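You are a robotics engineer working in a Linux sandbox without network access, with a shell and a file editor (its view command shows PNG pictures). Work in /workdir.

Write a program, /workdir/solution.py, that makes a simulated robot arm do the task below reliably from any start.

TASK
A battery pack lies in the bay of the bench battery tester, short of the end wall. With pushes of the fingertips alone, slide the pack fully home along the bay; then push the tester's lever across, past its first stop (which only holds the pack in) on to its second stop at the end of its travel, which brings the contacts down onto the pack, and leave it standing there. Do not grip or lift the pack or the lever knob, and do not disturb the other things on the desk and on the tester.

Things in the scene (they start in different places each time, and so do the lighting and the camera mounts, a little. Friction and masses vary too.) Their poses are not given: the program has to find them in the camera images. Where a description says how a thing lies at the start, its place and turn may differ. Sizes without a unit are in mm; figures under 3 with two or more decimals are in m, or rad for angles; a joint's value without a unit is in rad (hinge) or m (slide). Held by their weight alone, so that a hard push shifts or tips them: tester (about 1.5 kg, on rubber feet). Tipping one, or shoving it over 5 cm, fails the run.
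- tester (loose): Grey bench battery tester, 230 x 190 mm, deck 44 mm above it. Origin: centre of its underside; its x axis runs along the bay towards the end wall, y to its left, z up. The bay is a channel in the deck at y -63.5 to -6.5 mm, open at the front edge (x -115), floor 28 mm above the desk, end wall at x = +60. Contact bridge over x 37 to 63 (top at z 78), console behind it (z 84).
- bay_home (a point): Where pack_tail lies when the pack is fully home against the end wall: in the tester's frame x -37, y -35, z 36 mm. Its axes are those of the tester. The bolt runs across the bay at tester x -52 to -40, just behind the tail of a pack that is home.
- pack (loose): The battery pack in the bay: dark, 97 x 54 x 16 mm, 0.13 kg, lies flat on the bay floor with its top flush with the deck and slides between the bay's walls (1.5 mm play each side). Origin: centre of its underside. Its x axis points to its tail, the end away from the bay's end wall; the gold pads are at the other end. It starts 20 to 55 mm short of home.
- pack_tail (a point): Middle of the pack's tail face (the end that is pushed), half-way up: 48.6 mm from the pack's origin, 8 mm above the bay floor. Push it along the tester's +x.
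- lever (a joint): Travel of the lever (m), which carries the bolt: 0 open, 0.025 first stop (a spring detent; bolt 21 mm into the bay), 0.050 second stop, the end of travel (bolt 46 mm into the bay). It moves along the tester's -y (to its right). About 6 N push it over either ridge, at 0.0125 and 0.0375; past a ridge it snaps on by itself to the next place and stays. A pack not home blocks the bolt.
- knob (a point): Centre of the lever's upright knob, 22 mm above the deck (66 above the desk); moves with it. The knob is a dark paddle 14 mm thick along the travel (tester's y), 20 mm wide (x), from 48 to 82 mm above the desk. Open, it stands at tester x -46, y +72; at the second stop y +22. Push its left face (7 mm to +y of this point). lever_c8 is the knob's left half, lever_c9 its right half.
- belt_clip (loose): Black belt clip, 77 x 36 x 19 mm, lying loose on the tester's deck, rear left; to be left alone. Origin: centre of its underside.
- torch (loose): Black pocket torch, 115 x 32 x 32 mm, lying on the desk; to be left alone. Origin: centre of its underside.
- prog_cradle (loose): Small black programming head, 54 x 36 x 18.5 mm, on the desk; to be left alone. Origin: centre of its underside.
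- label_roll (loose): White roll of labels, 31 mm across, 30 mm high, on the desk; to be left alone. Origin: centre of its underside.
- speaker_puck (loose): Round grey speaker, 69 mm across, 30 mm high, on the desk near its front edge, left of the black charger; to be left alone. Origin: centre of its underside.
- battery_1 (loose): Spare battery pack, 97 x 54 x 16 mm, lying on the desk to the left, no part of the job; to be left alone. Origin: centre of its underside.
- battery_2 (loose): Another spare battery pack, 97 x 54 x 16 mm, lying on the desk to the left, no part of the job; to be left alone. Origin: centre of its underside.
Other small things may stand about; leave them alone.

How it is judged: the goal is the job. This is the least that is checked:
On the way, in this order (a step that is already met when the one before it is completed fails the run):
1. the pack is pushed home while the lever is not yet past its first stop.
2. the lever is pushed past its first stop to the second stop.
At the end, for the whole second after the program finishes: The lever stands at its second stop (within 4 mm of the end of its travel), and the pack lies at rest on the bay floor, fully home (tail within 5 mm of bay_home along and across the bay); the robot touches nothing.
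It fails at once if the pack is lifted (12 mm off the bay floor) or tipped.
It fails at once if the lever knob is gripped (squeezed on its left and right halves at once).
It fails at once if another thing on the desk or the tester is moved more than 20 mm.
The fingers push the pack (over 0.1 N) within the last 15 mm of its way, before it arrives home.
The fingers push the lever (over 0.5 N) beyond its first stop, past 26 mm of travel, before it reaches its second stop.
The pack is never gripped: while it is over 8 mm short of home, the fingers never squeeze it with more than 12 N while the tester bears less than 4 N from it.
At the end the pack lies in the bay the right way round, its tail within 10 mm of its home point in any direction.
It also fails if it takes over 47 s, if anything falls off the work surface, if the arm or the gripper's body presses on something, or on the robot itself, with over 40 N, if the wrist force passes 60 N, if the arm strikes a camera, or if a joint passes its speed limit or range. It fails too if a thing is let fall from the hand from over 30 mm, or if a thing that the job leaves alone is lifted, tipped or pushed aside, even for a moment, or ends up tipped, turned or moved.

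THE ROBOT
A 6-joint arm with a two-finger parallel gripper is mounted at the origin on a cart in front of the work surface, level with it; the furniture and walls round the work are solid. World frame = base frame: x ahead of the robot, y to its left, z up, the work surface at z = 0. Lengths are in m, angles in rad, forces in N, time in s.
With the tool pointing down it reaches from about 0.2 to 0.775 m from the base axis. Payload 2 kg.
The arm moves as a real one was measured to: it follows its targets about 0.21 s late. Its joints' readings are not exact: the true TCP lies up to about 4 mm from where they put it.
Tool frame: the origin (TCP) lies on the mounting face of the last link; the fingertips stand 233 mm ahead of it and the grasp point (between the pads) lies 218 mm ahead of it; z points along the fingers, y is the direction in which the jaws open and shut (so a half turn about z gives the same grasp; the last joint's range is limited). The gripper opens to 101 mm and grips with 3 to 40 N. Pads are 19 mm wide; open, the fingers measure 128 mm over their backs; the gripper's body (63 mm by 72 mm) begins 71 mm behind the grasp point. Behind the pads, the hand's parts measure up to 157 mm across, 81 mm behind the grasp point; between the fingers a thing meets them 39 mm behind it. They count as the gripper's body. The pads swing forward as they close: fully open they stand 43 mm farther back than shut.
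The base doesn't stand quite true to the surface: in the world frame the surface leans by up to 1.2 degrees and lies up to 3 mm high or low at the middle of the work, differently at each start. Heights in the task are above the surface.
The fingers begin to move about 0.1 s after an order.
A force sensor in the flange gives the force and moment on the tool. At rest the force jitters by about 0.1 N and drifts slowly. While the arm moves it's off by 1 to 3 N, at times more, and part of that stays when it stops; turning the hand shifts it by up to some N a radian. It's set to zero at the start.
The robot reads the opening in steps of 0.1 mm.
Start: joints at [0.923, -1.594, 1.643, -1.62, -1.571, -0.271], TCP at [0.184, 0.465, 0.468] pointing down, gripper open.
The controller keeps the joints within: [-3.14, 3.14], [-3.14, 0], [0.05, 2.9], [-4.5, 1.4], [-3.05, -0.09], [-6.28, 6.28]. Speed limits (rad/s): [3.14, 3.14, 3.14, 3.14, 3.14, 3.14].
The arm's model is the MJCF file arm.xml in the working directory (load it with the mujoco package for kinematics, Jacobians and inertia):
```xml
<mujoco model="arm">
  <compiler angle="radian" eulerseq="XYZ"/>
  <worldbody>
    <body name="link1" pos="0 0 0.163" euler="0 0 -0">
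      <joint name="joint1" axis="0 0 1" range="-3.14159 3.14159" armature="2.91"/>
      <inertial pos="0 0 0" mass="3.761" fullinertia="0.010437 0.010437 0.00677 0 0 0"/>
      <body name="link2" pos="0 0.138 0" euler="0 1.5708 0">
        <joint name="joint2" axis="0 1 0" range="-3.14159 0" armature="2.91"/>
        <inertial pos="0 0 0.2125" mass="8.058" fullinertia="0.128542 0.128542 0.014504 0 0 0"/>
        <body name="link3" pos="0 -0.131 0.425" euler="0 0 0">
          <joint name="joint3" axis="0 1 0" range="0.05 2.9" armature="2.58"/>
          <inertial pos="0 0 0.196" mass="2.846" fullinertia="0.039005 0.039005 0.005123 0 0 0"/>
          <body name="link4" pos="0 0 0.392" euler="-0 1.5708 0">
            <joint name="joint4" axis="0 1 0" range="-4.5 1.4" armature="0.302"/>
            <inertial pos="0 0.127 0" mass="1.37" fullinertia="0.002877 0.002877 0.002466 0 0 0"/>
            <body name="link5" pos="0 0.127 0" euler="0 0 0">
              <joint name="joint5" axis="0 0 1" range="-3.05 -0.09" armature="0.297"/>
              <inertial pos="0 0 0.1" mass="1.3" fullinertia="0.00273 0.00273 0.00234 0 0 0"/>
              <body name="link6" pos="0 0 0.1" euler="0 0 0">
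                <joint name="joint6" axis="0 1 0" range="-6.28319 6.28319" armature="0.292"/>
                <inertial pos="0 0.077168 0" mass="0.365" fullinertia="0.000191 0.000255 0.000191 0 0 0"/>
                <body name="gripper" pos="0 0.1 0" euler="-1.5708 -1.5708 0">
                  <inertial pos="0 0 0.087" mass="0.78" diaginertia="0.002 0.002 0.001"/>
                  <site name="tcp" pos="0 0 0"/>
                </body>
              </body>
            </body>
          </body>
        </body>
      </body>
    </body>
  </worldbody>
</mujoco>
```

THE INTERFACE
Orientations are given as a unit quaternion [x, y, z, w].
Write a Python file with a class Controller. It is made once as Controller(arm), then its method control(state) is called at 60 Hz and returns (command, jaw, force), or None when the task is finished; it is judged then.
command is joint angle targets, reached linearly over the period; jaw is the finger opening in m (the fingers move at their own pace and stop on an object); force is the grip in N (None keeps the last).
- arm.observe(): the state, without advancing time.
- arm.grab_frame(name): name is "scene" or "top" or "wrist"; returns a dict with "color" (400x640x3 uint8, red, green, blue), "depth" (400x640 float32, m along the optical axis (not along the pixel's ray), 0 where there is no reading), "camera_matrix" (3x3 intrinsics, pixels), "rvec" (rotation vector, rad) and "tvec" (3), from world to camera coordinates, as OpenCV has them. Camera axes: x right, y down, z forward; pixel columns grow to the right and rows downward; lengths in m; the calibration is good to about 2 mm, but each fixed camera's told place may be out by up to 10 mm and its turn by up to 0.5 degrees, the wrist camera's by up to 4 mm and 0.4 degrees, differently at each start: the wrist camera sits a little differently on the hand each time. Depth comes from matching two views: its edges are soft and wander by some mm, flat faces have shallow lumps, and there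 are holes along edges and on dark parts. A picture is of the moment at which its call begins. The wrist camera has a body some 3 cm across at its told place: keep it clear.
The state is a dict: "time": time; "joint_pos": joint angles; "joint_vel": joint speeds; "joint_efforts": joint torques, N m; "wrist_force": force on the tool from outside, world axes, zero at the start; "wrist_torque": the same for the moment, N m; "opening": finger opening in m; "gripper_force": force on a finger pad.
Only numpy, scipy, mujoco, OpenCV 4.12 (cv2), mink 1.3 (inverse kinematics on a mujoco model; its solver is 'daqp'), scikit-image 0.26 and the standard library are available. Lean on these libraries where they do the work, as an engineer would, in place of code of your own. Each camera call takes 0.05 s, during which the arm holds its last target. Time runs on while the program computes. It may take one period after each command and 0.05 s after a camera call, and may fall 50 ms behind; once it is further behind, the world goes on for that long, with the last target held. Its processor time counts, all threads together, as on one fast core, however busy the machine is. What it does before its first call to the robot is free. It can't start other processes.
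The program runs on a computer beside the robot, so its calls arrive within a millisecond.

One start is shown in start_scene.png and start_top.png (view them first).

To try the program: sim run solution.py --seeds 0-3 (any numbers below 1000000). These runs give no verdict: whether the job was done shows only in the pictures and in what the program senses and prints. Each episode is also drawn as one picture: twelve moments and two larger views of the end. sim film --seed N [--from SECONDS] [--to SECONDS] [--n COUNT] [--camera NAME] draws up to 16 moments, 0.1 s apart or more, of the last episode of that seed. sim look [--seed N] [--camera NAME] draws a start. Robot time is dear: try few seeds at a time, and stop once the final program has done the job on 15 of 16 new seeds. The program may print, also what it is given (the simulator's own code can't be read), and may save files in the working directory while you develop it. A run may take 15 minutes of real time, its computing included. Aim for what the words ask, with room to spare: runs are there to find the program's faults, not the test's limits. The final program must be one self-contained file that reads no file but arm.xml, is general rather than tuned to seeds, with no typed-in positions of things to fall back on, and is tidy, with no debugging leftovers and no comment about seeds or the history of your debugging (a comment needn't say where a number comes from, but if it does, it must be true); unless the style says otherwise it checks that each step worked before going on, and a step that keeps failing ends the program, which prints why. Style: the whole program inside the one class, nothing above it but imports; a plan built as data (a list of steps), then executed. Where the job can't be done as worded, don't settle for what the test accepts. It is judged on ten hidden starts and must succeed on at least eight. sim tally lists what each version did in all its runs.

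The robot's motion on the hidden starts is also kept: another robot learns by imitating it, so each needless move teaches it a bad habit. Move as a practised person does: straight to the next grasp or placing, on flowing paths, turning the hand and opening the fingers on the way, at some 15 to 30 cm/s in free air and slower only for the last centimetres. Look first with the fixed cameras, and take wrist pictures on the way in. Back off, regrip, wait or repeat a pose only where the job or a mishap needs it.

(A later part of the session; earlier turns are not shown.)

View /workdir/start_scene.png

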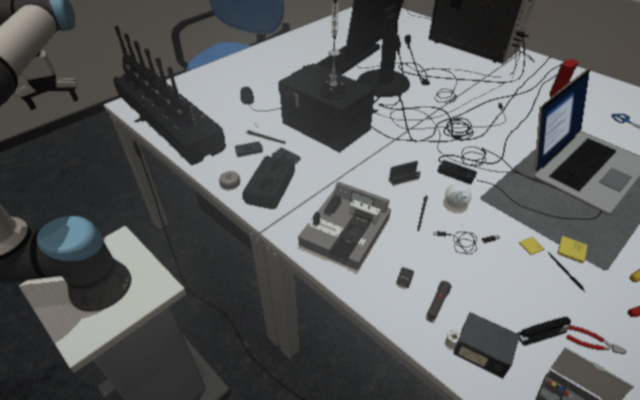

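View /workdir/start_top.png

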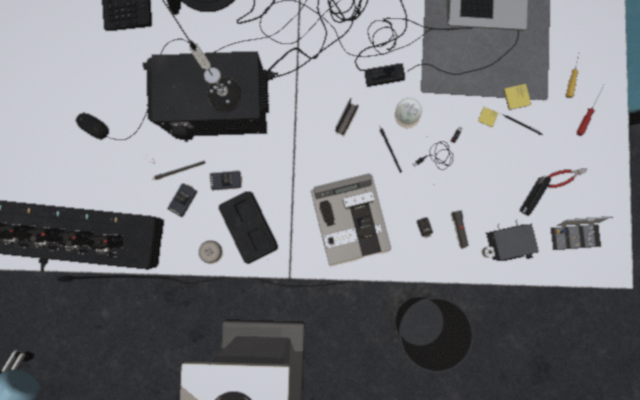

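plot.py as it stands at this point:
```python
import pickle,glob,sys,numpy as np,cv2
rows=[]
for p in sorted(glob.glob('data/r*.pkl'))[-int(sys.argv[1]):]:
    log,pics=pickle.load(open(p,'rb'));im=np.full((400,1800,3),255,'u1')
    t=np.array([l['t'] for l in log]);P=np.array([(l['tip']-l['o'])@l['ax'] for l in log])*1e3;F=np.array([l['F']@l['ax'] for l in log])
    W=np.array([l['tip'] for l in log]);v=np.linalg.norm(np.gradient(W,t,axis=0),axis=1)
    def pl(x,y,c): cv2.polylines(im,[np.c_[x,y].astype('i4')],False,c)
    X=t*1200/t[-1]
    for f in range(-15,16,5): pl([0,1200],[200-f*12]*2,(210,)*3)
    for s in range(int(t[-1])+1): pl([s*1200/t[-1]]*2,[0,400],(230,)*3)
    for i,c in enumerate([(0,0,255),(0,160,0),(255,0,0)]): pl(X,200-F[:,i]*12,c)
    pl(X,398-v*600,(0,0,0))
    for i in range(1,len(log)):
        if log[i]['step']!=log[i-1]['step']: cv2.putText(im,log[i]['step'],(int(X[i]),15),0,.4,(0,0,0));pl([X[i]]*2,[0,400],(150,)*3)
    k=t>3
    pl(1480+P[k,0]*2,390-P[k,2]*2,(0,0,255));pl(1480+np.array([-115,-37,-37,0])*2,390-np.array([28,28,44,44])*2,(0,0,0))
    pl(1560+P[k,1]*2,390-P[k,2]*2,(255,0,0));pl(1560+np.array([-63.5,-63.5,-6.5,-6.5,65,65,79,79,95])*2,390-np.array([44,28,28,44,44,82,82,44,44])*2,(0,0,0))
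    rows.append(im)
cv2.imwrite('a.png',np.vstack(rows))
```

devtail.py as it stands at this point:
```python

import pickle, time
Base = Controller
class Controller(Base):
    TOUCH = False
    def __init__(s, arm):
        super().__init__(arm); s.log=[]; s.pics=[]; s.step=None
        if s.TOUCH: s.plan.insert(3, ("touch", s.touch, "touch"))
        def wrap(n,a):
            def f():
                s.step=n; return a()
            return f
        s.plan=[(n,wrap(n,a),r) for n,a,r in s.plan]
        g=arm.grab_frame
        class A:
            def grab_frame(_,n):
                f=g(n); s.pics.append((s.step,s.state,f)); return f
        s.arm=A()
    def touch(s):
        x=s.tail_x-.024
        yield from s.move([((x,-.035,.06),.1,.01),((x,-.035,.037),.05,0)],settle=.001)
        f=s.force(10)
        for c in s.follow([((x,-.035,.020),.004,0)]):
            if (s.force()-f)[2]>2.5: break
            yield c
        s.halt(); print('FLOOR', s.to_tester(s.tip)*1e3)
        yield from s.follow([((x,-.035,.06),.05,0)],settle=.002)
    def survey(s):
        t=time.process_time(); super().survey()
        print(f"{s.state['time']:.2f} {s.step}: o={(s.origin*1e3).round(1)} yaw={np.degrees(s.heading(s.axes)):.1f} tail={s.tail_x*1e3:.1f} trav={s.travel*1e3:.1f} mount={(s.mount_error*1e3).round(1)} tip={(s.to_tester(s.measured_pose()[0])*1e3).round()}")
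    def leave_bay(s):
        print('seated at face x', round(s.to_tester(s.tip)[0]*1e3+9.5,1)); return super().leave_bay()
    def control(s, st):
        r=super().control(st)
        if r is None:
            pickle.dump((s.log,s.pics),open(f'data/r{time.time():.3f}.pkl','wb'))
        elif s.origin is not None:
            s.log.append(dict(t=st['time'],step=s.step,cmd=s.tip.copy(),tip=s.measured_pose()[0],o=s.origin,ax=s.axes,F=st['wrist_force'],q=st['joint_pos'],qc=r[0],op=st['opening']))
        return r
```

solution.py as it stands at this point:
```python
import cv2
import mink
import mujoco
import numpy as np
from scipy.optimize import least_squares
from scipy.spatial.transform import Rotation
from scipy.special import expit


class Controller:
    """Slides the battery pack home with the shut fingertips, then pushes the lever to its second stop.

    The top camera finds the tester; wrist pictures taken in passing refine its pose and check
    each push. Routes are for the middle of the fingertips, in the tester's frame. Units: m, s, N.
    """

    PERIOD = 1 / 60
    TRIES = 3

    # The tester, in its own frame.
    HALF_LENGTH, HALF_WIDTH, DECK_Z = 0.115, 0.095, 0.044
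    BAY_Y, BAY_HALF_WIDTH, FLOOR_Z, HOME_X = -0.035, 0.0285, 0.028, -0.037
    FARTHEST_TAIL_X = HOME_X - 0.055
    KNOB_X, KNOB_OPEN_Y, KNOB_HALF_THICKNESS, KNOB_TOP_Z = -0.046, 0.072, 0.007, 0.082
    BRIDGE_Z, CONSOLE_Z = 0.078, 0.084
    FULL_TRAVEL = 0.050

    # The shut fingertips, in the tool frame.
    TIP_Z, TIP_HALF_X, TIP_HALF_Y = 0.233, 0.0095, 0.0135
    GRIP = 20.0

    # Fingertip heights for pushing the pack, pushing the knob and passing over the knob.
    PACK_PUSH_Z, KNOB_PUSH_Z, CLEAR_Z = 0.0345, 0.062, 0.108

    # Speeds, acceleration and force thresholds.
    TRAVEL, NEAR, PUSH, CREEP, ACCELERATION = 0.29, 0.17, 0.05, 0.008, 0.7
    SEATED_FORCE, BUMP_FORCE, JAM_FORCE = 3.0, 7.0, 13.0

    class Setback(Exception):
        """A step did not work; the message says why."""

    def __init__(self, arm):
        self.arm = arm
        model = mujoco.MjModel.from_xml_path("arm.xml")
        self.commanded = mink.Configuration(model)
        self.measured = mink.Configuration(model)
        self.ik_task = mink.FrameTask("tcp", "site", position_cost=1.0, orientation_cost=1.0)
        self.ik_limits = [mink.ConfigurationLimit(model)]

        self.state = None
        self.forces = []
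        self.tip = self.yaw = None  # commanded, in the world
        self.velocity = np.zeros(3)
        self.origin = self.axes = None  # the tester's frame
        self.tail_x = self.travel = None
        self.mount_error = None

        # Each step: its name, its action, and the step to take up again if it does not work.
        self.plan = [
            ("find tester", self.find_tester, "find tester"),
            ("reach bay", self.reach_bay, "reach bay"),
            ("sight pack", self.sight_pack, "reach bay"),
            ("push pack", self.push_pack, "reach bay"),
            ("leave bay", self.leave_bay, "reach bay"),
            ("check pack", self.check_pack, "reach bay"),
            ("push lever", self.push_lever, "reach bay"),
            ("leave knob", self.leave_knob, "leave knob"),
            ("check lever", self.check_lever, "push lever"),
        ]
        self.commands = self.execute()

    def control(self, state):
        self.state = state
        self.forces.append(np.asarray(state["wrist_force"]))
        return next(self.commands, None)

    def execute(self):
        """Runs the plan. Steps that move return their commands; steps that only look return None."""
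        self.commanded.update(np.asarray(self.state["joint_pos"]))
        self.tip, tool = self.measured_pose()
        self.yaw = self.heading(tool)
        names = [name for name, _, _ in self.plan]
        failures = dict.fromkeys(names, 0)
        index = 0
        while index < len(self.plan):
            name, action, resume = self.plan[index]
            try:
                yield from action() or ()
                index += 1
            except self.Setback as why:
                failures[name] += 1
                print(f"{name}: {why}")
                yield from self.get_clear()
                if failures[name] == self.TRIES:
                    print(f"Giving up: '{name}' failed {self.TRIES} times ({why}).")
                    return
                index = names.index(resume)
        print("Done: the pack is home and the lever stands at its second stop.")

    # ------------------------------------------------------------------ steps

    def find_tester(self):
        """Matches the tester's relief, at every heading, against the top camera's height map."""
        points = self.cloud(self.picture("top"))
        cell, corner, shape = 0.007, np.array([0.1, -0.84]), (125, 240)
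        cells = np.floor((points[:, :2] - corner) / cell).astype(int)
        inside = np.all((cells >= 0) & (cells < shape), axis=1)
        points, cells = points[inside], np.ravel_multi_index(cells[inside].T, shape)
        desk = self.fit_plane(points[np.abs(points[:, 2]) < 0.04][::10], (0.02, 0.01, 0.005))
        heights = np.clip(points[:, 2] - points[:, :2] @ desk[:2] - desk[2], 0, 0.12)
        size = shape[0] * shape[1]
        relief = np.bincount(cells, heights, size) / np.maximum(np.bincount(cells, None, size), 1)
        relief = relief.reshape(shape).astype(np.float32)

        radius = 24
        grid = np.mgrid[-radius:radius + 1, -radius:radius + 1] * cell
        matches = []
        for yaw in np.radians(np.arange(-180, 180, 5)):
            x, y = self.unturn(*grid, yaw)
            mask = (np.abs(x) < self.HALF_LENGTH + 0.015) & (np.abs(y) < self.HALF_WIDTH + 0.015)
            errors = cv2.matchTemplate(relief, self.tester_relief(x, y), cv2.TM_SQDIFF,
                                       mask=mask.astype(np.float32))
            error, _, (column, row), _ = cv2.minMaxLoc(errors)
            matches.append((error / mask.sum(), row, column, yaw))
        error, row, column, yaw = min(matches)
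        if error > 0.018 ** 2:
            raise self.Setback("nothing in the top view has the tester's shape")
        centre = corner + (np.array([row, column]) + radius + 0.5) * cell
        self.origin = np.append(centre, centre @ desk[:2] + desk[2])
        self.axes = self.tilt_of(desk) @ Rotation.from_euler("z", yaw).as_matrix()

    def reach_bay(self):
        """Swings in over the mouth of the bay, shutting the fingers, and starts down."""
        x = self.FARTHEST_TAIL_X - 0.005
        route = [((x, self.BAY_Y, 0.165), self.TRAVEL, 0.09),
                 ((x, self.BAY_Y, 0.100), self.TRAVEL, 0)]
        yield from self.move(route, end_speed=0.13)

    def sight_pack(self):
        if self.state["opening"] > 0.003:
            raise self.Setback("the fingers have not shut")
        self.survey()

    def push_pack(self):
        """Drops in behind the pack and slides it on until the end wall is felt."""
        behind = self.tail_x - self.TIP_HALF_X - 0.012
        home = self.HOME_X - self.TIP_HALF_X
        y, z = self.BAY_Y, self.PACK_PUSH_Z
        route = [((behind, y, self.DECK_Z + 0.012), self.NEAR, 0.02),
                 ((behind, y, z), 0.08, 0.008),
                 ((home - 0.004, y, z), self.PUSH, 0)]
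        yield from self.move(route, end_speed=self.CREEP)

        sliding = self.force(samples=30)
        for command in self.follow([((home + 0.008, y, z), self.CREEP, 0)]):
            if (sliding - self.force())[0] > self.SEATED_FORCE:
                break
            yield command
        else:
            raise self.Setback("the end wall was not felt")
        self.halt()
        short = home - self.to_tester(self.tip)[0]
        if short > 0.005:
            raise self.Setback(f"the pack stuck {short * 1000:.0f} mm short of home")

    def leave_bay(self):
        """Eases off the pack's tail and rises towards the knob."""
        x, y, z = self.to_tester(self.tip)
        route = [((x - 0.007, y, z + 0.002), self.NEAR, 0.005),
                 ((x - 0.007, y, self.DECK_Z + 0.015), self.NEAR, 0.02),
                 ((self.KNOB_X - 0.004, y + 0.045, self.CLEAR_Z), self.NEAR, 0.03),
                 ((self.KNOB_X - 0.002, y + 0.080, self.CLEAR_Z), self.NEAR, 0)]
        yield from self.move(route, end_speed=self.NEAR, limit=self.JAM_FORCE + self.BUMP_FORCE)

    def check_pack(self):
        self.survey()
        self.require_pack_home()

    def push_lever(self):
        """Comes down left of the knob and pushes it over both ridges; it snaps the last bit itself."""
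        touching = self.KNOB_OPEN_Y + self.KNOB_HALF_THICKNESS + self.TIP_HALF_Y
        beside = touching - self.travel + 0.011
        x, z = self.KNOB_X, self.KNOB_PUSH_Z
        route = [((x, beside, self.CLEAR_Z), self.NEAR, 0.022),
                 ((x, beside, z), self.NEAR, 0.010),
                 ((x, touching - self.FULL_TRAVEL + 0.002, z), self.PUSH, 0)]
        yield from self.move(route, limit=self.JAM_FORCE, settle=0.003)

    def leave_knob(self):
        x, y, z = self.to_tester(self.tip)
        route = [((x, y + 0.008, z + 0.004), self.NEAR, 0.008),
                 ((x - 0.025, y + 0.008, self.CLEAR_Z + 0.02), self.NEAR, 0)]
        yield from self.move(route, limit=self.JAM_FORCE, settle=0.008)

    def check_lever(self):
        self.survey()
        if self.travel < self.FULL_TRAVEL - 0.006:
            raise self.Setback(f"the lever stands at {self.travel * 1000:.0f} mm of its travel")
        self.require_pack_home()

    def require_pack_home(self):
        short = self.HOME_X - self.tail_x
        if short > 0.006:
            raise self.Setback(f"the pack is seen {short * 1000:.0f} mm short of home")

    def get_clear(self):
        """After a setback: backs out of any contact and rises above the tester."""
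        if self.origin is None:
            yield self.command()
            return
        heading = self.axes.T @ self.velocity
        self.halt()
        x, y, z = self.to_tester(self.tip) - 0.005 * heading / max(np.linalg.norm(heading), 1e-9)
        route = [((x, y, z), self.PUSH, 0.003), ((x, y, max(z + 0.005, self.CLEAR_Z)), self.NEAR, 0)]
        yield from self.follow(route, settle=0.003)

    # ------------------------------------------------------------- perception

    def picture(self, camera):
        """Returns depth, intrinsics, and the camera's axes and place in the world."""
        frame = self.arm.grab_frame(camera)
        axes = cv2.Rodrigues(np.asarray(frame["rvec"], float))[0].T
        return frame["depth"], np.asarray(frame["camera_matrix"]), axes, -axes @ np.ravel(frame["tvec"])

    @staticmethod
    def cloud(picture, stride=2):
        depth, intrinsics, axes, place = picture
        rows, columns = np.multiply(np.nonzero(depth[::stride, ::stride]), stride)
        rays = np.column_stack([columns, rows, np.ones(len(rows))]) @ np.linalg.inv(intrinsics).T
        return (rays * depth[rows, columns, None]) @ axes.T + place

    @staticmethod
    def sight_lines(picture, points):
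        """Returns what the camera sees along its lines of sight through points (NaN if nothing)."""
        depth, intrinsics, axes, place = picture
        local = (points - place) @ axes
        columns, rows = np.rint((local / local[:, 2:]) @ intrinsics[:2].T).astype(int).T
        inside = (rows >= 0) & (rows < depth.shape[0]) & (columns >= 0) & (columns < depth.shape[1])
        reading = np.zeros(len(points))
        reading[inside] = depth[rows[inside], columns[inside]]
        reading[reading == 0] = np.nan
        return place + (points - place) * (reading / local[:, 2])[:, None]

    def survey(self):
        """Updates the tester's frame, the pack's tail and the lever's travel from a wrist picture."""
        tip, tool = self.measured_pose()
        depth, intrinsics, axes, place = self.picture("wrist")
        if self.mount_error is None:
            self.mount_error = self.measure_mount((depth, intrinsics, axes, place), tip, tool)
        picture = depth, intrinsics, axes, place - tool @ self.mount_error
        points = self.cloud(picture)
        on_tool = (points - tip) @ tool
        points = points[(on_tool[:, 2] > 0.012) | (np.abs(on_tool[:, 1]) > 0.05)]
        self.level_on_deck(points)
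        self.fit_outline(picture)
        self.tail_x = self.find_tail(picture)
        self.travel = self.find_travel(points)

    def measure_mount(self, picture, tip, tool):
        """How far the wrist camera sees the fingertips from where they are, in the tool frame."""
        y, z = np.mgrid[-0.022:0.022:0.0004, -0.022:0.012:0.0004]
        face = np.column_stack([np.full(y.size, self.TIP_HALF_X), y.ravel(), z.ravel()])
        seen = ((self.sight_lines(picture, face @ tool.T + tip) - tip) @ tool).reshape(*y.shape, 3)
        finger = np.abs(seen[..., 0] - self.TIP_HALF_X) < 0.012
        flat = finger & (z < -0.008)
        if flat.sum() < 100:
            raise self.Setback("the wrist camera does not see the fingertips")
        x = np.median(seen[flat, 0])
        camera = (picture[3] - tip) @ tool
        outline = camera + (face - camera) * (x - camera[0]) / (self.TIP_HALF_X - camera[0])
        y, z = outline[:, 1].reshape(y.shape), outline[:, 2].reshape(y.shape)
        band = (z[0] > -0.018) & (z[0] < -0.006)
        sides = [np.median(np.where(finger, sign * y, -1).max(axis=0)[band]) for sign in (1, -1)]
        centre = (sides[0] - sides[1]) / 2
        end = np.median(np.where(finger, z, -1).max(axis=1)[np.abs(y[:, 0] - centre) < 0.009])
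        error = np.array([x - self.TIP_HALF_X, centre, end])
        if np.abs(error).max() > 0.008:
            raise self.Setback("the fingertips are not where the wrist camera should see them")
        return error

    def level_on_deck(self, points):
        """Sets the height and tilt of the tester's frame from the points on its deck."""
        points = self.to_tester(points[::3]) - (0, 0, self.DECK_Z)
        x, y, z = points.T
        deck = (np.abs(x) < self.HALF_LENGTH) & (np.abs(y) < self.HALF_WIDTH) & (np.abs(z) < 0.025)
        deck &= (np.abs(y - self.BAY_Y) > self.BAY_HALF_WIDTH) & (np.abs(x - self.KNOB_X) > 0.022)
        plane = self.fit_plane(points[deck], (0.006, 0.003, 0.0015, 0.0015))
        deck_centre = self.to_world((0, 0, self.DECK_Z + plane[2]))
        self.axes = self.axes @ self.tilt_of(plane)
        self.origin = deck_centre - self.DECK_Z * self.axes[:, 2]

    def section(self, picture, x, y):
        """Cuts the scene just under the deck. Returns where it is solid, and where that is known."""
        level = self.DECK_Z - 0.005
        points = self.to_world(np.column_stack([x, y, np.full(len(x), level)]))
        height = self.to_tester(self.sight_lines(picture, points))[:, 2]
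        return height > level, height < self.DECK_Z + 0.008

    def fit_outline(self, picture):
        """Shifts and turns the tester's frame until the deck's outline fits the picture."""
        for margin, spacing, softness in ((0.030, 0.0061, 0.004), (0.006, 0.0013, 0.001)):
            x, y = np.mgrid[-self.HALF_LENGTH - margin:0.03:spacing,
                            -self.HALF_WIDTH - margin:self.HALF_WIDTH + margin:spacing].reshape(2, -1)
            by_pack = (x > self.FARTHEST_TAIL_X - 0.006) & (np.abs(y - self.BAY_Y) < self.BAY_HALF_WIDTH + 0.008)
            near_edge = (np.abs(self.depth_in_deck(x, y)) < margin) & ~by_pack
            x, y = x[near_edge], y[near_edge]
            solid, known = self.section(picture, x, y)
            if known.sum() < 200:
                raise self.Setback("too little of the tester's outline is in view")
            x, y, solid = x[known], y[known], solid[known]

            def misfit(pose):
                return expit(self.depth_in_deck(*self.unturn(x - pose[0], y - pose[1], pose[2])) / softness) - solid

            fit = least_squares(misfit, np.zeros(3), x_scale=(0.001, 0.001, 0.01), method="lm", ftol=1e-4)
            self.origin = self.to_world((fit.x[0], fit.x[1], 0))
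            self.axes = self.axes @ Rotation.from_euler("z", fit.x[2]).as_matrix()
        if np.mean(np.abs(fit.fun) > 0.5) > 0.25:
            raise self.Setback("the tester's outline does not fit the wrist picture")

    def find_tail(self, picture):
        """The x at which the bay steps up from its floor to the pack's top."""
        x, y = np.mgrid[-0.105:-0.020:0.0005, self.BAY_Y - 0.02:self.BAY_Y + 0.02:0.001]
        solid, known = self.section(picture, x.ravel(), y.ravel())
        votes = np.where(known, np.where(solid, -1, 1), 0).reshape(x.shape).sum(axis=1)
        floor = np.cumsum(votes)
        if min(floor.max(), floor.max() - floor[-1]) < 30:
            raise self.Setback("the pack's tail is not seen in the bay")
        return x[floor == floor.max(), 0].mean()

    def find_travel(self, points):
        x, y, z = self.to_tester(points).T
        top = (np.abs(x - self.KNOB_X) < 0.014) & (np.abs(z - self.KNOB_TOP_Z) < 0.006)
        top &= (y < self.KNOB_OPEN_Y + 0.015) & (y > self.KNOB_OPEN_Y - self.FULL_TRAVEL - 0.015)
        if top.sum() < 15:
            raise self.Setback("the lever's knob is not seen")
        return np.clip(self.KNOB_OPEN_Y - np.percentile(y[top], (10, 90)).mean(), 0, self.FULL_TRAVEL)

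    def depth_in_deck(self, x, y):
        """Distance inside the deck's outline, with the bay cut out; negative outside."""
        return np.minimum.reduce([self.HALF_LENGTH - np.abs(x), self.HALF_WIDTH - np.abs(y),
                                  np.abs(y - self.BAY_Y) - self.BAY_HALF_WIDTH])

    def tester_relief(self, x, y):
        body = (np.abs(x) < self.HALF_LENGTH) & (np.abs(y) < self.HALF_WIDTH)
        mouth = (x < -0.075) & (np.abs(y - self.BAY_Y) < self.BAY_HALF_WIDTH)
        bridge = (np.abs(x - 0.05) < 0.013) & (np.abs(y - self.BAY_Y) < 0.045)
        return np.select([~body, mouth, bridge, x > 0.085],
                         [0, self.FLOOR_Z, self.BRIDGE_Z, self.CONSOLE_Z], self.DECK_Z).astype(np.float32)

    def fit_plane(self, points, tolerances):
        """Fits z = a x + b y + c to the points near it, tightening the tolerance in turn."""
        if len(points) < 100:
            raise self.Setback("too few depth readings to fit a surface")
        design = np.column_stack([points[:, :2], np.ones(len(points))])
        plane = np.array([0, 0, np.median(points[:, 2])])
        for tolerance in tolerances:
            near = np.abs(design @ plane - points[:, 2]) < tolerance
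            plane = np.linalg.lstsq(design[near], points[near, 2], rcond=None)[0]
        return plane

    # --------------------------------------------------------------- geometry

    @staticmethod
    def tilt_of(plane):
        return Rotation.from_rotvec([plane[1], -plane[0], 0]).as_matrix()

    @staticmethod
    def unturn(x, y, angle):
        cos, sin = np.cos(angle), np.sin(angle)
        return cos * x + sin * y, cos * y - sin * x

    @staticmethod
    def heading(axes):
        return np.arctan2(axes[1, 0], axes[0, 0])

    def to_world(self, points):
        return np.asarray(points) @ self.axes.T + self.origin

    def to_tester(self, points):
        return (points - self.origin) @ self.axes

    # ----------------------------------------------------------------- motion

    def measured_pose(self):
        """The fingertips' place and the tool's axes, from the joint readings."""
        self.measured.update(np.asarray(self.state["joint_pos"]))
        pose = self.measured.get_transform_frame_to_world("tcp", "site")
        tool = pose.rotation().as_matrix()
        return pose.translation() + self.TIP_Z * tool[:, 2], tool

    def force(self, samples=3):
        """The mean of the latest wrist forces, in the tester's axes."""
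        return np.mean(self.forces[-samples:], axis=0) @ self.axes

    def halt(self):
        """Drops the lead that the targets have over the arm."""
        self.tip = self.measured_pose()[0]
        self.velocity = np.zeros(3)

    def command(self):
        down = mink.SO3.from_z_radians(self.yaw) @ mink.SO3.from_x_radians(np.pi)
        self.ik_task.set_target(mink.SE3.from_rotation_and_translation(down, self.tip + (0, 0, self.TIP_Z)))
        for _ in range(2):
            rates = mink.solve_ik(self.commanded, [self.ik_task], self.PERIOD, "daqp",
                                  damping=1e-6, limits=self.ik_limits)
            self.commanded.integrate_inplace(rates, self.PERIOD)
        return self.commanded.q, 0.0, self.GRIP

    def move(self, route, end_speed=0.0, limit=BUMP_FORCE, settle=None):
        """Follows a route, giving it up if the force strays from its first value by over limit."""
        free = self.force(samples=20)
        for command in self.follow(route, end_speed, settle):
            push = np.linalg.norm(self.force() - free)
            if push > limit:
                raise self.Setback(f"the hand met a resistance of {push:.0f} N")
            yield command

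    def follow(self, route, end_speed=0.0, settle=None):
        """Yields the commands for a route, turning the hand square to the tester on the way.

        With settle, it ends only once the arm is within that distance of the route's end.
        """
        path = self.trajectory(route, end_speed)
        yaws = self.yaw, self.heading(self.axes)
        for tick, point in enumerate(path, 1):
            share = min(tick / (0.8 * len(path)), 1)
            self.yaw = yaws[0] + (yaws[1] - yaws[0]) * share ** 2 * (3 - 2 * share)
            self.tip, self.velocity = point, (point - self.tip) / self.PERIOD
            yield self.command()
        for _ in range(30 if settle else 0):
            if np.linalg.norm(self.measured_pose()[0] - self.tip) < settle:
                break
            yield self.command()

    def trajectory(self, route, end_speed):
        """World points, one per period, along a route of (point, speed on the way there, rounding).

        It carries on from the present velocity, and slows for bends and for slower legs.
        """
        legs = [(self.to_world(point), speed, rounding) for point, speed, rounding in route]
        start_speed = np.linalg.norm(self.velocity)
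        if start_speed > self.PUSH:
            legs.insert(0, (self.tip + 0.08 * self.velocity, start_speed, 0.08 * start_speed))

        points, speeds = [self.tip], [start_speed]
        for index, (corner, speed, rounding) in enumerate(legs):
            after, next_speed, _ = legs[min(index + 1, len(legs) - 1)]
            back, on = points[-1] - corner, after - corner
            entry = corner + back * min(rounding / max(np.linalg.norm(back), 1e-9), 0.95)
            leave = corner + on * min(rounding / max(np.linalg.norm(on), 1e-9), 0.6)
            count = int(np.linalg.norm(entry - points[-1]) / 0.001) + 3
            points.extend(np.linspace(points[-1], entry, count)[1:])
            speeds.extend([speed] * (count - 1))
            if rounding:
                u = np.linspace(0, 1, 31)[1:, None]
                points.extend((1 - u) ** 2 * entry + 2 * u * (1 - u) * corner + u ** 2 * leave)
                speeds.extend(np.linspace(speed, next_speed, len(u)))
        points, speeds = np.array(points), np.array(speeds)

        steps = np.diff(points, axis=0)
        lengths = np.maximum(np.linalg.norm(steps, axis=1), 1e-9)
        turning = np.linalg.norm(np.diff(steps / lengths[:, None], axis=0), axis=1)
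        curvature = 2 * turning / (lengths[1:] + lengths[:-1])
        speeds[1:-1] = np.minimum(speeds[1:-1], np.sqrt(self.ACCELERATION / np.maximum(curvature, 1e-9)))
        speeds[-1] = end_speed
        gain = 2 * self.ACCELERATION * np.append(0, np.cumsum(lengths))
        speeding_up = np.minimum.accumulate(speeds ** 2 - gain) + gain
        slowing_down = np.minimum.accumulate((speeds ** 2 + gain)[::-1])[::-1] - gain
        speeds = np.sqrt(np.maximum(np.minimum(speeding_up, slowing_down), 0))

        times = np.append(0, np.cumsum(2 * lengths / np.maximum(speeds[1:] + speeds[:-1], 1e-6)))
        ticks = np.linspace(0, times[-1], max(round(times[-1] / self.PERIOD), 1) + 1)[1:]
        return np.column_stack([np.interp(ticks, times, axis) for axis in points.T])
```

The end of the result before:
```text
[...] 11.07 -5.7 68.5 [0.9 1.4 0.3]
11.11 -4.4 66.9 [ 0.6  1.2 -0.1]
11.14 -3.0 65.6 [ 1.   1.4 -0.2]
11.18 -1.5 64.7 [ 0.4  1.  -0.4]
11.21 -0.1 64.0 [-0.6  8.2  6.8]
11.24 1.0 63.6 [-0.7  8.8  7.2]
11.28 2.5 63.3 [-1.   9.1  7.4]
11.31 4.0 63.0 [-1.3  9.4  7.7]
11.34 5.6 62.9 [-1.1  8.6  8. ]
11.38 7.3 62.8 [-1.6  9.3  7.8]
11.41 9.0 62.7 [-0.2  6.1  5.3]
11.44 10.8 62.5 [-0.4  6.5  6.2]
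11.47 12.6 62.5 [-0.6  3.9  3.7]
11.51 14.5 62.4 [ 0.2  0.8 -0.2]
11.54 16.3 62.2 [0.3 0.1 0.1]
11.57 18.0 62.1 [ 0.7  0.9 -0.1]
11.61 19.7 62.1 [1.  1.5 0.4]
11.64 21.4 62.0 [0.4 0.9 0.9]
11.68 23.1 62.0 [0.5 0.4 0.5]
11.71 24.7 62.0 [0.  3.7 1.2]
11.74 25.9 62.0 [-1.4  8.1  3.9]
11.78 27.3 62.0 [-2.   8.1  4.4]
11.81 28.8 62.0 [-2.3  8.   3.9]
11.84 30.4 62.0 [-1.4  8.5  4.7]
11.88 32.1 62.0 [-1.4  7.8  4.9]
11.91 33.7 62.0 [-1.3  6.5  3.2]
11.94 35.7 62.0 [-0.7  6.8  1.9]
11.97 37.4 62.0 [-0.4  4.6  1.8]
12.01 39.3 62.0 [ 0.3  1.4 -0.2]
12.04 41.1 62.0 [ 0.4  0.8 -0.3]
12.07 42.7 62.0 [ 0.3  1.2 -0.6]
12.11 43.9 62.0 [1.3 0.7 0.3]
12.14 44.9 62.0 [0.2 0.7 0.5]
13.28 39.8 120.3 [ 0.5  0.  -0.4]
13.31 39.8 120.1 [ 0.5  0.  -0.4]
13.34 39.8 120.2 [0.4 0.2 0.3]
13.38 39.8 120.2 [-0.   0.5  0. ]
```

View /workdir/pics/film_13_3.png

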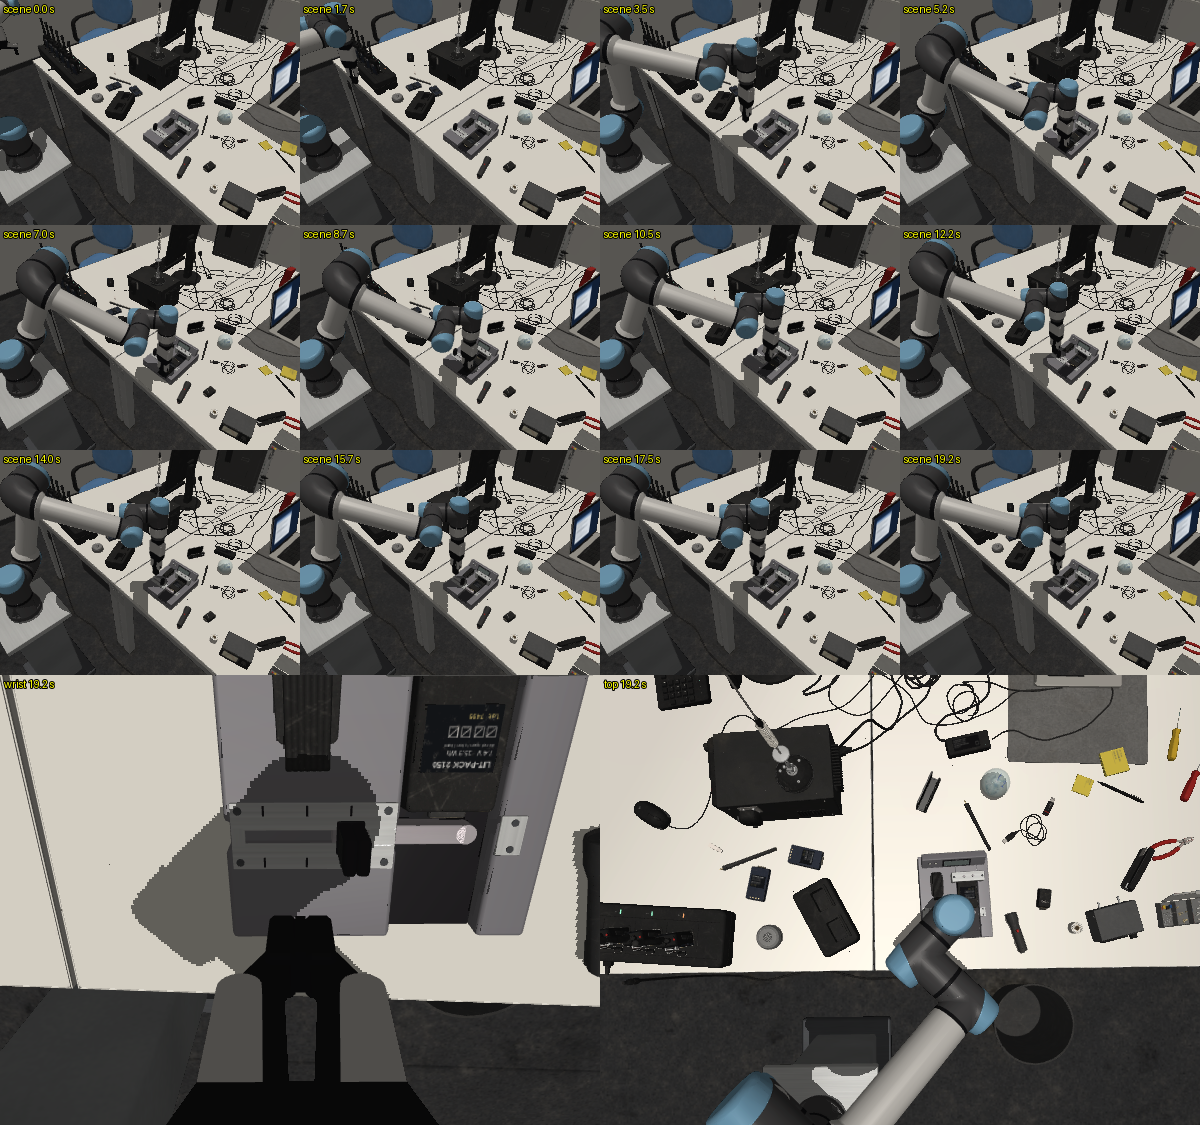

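```bash
cd /workdir; python - <<'E'
s=open('solution.py').read()
def rep(a,b):
    global s
    assert s.count(a)==1,a
    s=s.replace(a,b)
def between(a,b,new):
    global s
    i=s.index(a);j=s.index(b,i);s=s[:i]+new+s[j:]
rep("""    GRIP = 20.0
""","""    GRIP = 20.0

    # How far the fingertips' end and the pack's tail reach beyond their edges in a depth picture.
    TIP_UNSEEN, TAIL_UNSEEN = 0.0035, 0.0035
""")
rep("0.0345, 0.062, 0.108","0.034, 0.062, 0.106")
between("    # Speeds, acc","    class Setback","""    # Speeds, acceleration and force thresholds.
    TRAVEL, NEAR, LAND, PUSH, CREEP = 0.29, 0.17, 0.07, 0.045, 0.007
    ACCELERATION = 0.7
    SEATED_FORCE, BUMP_FORCE, JAM_FORCE = 3.0, 9.0, 15.0

""")
rep("""self.push_lever, "reach bay"),""","""self.push_lever, "check pack"),""")
rep("""            ("push lever",""","""            ("reach knob", self.reach_knob, "check pack"),
            ("push lever",""")
rep("""self.check_lever, "push lever")""","""self.check_lever, "reach knob")""")
rep("""            ("push pack",""","""            ("enter bay", self.enter_bay, "reach bay"),
            ("push pack",""")
between("    def sight_pack","    def get_clear",'''    def sight_pack(self):
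        if self.state["opening"] > 0.003:
            raise self.Setback("the fingers have not shut")
        picture, _ = self.survey()
        self.tail_x = self.find_tail(picture)

    def enter_bay(self):
        """Drops in behind the pack and curves forward to its tail."""
        touching = self.tail_x - self.TIP_HALF_X
        y, z = self.BAY_Y, self.PACK_PUSH_Z
        route = [((touching - 0.011, y, self.DECK_Z + 0.012), self.NEAR, 0.02),
                 ((touching - 0.011, y, z), self.LAND, 0.006),
                 ((touching, y, z), self.PUSH, 0)]
        yield from self.move(route, end_speed=self.PUSH)

    def push_pack(self):
        """Slides the pack along the bay, and creeps the last bit until the end wall is felt."""
        home = self.HOME_X - self.TIP_HALF_X
        y, z = self.BAY_Y, self.PACK_PUSH_Z
        yield from self.move([((home - 0.004, y, z), self.PUSH, 0)], end_speed=self.CREEP)
        route = [((home + 0.008, y, z), self.CREEP, 0)]
        if not (yield from self.press(route, (1, 0, 0), self.SEATED_FORCE)):
            raise self.Setback("the end wall was not felt")
        self.halt()
        short = home - self.to_tester(self.tip)[0]
        if short > 0.004:
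            raise self.Setback(f"the pack stuck {short * 1000:.0f} mm short of home")

    def leave_bay(self):
        """Eases off the pack's tail and rises towards the knob."""
        x, y, z = self.to_tester(self.tip)
        route = [((x - 0.007, y, z + 0.002), self.NEAR, 0.005),
                 ((x - 0.007, y, self.DECK_Z + 0.015), self.NEAR, 0.02),
                 ((self.KNOB_X - 0.004, y + 0.045, self.CLEAR_Z), self.NEAR, 0.03),
                 ((self.KNOB_X - 0.002, y + 0.080, self.CLEAR_Z), self.NEAR, 0)]
        yield from self.move(route, end_speed=self.NEAR, limit=self.JAM_FORCE)

    def check_pack(self):
        """A bolt that is already in the bay hides the tail, but gets there only if the pack is home."""
        picture, points = self.survey()
        self.travel = self.find_travel(points)
        if self.travel < self.FULL_TRAVEL / 4:
            short = self.HOME_X - self.find_tail(picture)
            if short > 0.004:
                raise self.Setback(f"the pack is seen {short * 1000:.0f} mm short of home")

    def reach_knob(self):
        """Passes over the knob, comes down on its left and curves in to its face."""
        touching = self.touching_knob(self.travel)
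        x, z = self.KNOB_X, self.KNOB_PUSH_Z
        route = [((x, touching + 0.013, self.CLEAR_Z), self.NEAR, 0.022),
                 ((x, touching + 0.013, z + 0.012), self.NEAR, 0.01),
                 ((x, touching + 0.013, z), self.LAND, 0.006),
                 ((x, touching + 0.002, z), self.PUSH, 0)]
        yield from self.move(route, end_speed=self.PUSH)

    def push_lever(self):
        """One stroke over both ridges, ending just short of the stop: the lever snaps on to it."""
        end = self.touching_knob(self.FULL_TRAVEL - 0.002)
        route = [((self.KNOB_X, end, self.KNOB_PUSH_Z), self.PUSH, 0)]
        if (yield from self.press(route, (0, -1, 0), self.JAM_FORCE, settle=0.004)):
            raise self.Setback("the lever is jammed")

    def leave_knob(self):
        x, y, z = self.to_tester(self.tip)
        route = [((x, y + 0.008, z + 0.004), self.NEAR, 0.008),
                 ((x, y + 0.008, self.CLEAR_Z + 0.015), self.NEAR, 0)]
        yield from self.move(route, limit=self.JAM_FORCE, settle=0.006)

    def check_lever(self):
        _, points = self.survey()
        self.travel = self.find_travel(points)
        if self.travel < self.FULL_TRAVEL - 0.004:
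            raise self.Setback(f"the lever stands at {self.travel * 1000:.0f} mm of its travel")

''')
rep('''"""Updates the tester's frame, the pack's tail and the lever's travel from a wrist picture."""''','''"""Refits the tester's frame to a wrist picture. Returns it and its points, less the hand's."""''')
between("        self.level_on_deck(points)\n","    def measure_mount",'''        frame = self.origin, self.axes
        try:
            self.level_on_deck(points)
            self.fit_outline(picture)
        except self.Setback:
            self.origin, self.axes = frame
            raise
        return picture, points

''')
rep("centre, end])","centre, end + self.TIP_UNSEEN])")
rep("0].mean()\n\n    def find_travel(self, points):\n","0].mean() - self.TAIL_UNSEEN\n\n    def find_travel(self, points):\n        \"\"\"The lever's travel, from where the top of its knob is.\"\"\"\n")
rep('''"""The x at which the bay steps up from its floor to the pack's top."""''','''"""The x of the pack's tail, from where the bay steps up from its floor to the pack's top."""''')
rep('''    def to_world(''','''    def touching_knob(self, travel):
        """The fingertips' y when they touch the knob's left face at this travel."""
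        return self.KNOB_OPEN_Y - travel + self.KNOB_HALF_THICKNESS + self.TIP_HALF_Y

    def to_world(''')
between("    def force(","    def halt",'''    def force(self):
        """The wrist force, lightly smoothed."""
        return np.mean(self.forces[-3:], axis=0)

    def usual_force(self):
        """The sensor's recent level, which wanders as the arm moves and the hand turns."""
        return np.median(self.forces[-40:], axis=0)

''')
between("    def move(","    def follow",'''    def move(self, route, end_speed=0.0, limit=BUMP_FORCE, settle=None):
        """Follows a route, giving it up if the force jumps by over limit."""
        for command in self.follow(route, end_speed, settle):
            bump = np.linalg.norm(self.force() - self.usual_force())
            if bump > limit:
                raise self.Setback(f"the hand met a resistance of {bump:.0f} N")
            yield command

    def press(self, route, direction, limit, settle=None):
        """Follows a route until the push along direction reaches limit. Returns whether it did."""
        free = self.usual_force()
        for command in self.follow(route, settle=settle):
            if (free - self.force()) @ self.axes @ direction > limit:
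                return True
            yield command
        return False

''')
rep("if start_speed > self.PUSH:","if start_speed > self.LAND:")
open('solution.py','w').write(s)
d=open('devtail.py').read()
i=d.index("    def survey");j=d.index("    def leave_bay")
d=d[:i]+'''    def survey(s):
        r=super().survey()
        print(f"{s.state['time']:.2f} {s.step}: o={(s.origin*1e3).round(1)} yaw={np.degrees(s.heading(s.axes)):.1f} mount={(s.mount_error*1e3).round(1)} tip={(s.to_tester(s.measured_pose()[0])*1e3).round()}",end=' ')
        return r
    def find_tail(s,p):
        r=super().find_tail(p);print(f'tail {r*1e3:.1f}');return r
    def find_travel(s,p):
        x,y,z=s.to_tester(p).T
        r=super().find_travel(p);print(f'travel {r*1e3:.1f} n={((abs(x+.046)<.014)&(abs(z-.082)<.006)).sum()}',end=' ');return r
'''+d[j:]
open('devtail.py','w').write(d)
E
cat solution.py devtail.py > dev.py; sim run dev.py --seeds 4,6,7,8,9,10 ; python plot.py 6
```

View /workdir/a.png

```text
seed 4: ran (11.17 s, 0.13 s of it while the program computed)
  peaks (forces smoothed over 0.04 s; joint_speed as a share of its limit): {'wrist_N': 11.6, 'joint_speed': 0.29}
  printed:
    3.88 sight pack: o=[ 599.5 -384.5    2.7] yaw=-13.8 mount=[0.5 0.2 5.4] tip=[-107.  -27.  121.] tail -71.0
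    seated at face x -37.9
    6.85 check pack: o=[ 598.3 -385.3    3. ] yaw=-14.1 mount=[0.5 0.2 5.4] tip=[-49.  14.  99.] travel 0.6 n=236 tail -37.0
    9.82 check lever: o=[ 598.7 -385.9    3. ] yaw=-13.9 mount=[0.5 0.2 5.4] tip=[-46.  53. 116.] travel 48.5 n=170 Done: the pack is home and the lever stands at its second stop.
seed 6: ran (11.01 s, 0.14 s of it while the program computed)
  peaks (forces smoothed over 0.04 s; joint_speed as a share of its limit): {'wrist_N': 11.34, 'joint_speed': 0.28}
  printed:
    3.84 sight pack: o=[ 596.4 -340.3    1. ] yaw=-4.1 mount=[ 0.9  1.4 -1.8] tip=[-96. -34. 136.] tail -57.5
    seated at face x -37.4
    6.69 check pack: o=[ 595.7 -340.8    1.2] yaw=-4.0 mount=[ 0.9  1.4 -1.8] tip=[-49.  13.  99.] travel 0.8 n=194 tail -36.5
    9.66 check lever: o=[ 596.9 -341.3    1.3] yaw=-4.1 mount=[ 0.9  1.4 -1.8] tip=[-47.  53. 115.] travel 48.3 n=191 Done: the pack is home and the lever stands at its second stop.
seed 7: ran (11.32 s, 0.12 s of it while the program computed)
  peaks (forces smoothed over 0.04 s; joint_speed as a share of its limit): {'wrist_N': 10.77, 'joint_speed': 0.28}
  printed:
    3.67 sight pack: o=[ 585.7 -315.1   -0.9] yaw=-9.1 mount=[ 1.  -1.1 -0.1] tip=[-95. -25. 131.] tail -81.0
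    seated at face x -37.3
    7.02 check pack: o=[ 585.3 -315.2   -0.6] yaw=-9.1 mount=[ 1.  -1.1 -0.1] tip=[-49.  13.  99.] travel 1.3 n=154 tail -37.0
    9.97 check lever: o=[ 5.863e+02 -3.157e+02 -4.000e-01] yaw=-8.9 mount=[ 1.  -1.1 -0.1] tip=[-47.  53. 115.] travel 48.6 n=167 Done: the pack is home and the lever stands at its second stop.
seed 8: ran (10.93 s, 0.1 s of it while the program computed)
  peaks (forces smoothed over 0.04 s; joint_speed as a share of its limit): {'wrist_N': 11.44, 'joint_speed': 0.27}
  printed:
    3.65 sight pack: o=[ 595.6 -265.8   -1.7] yaw=9.9 mount=[-0.2 -1.2  0.2] tip=[-94. -36. 138.] tail -61.5
    seated at face x -37.3
    6.62 check pack: o=[ 594.6 -265.8   -1.1] yaw=10.0 mount=[-0.2 -1.2  0.2] tip=[-49.  13.  99.] travel 0.8 n=203 tail -36.5
    9.58 check lever: o=[ 595.  -266.5   -0.7] yaw=10.0 mount=[-0.2 -1.2  0.2] tip=[-46.  53. 115.] travel 49.0 n=175 Done: the pack is home and the lever stands at its second stop.
seed 9: ran (11.48 s, 0.13 s of it while the program computed)
  peaks (forces smoothed over 0.04 s; joint_speed as a share of its limit): {'wrist_N': 11.56, 'joint_speed': 0.3}
  printed:
    4.13 sight pack: o=[ 554.6 -431.5   -0.6] yaw=9.8 mount=[0.4 2.  1.2] tip=[-85. -24. 130.] tail -66.5
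    seated at face x -37.4
    7.13 check pack: o=[ 5.536e+02 -4.321e+02 -2.000e-01] yaw=10.0 mount=[0.4 2.  1.2] tip=[-48.  13.  99.] travel 0.0 n=244 tail -36.0
    10.13 check lever: o=[ 553.7 -433.2   -0. ] yaw=9.8 mount=[0.4 2.  1.2] tip=[-46.  53. 115.] travel 48.0 n=214 Done: the pack is home and the lever stands at its second stop.
seed 10: ran (11.04 s, 0.14 s of it while the program computed)
  peaks (forces smoothed over 0.04 s; joint_speed as a share of its limit): {'wrist_N': 10.59, 'joint_speed': 0.27}
  printed:
    3.62 sight pack: o=[ 6.056e+02 -2.963e+02  2.000e-01] yaw=-11.7 mount=[-1.5 -2.   1.9] tip=[-100.  -20.  126.] tail -75.5
    seated at face x -37.8
    6.74 check pack: o=[ 605.  -296.5    0. ] yaw=-11.8 mount=[-1.5 -2.   1.9] tip=[-49.  13.  99.] travel 1.4 n=213 tail -37.5
    9.69 check lever: o=[ 6.048e+02 -2.969e+02  1.000e-01] yaw=-11.8 mount=[-1.5 -2.   1.9] tip=[-46.  53. 116.] travel 48.9 n=152 Done: the pack is home and the lever stands at its second stop.
seed 4 drawn, picture: /workdir/pics/film_19_4.png
seed 6 drawn, picture: /workdir/pics/film_19_6.png
seed 7 drawn, picture: /workdir/pics/film_19_7.png
seed 8 drawn, picture: /workdir/pics/film_19_8.png
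seed 9 drawn, picture: /workdir/pics/film_19_9.png
seed 10 drawn, picture: /workdir/pics/film_19_10.png
6 run
```

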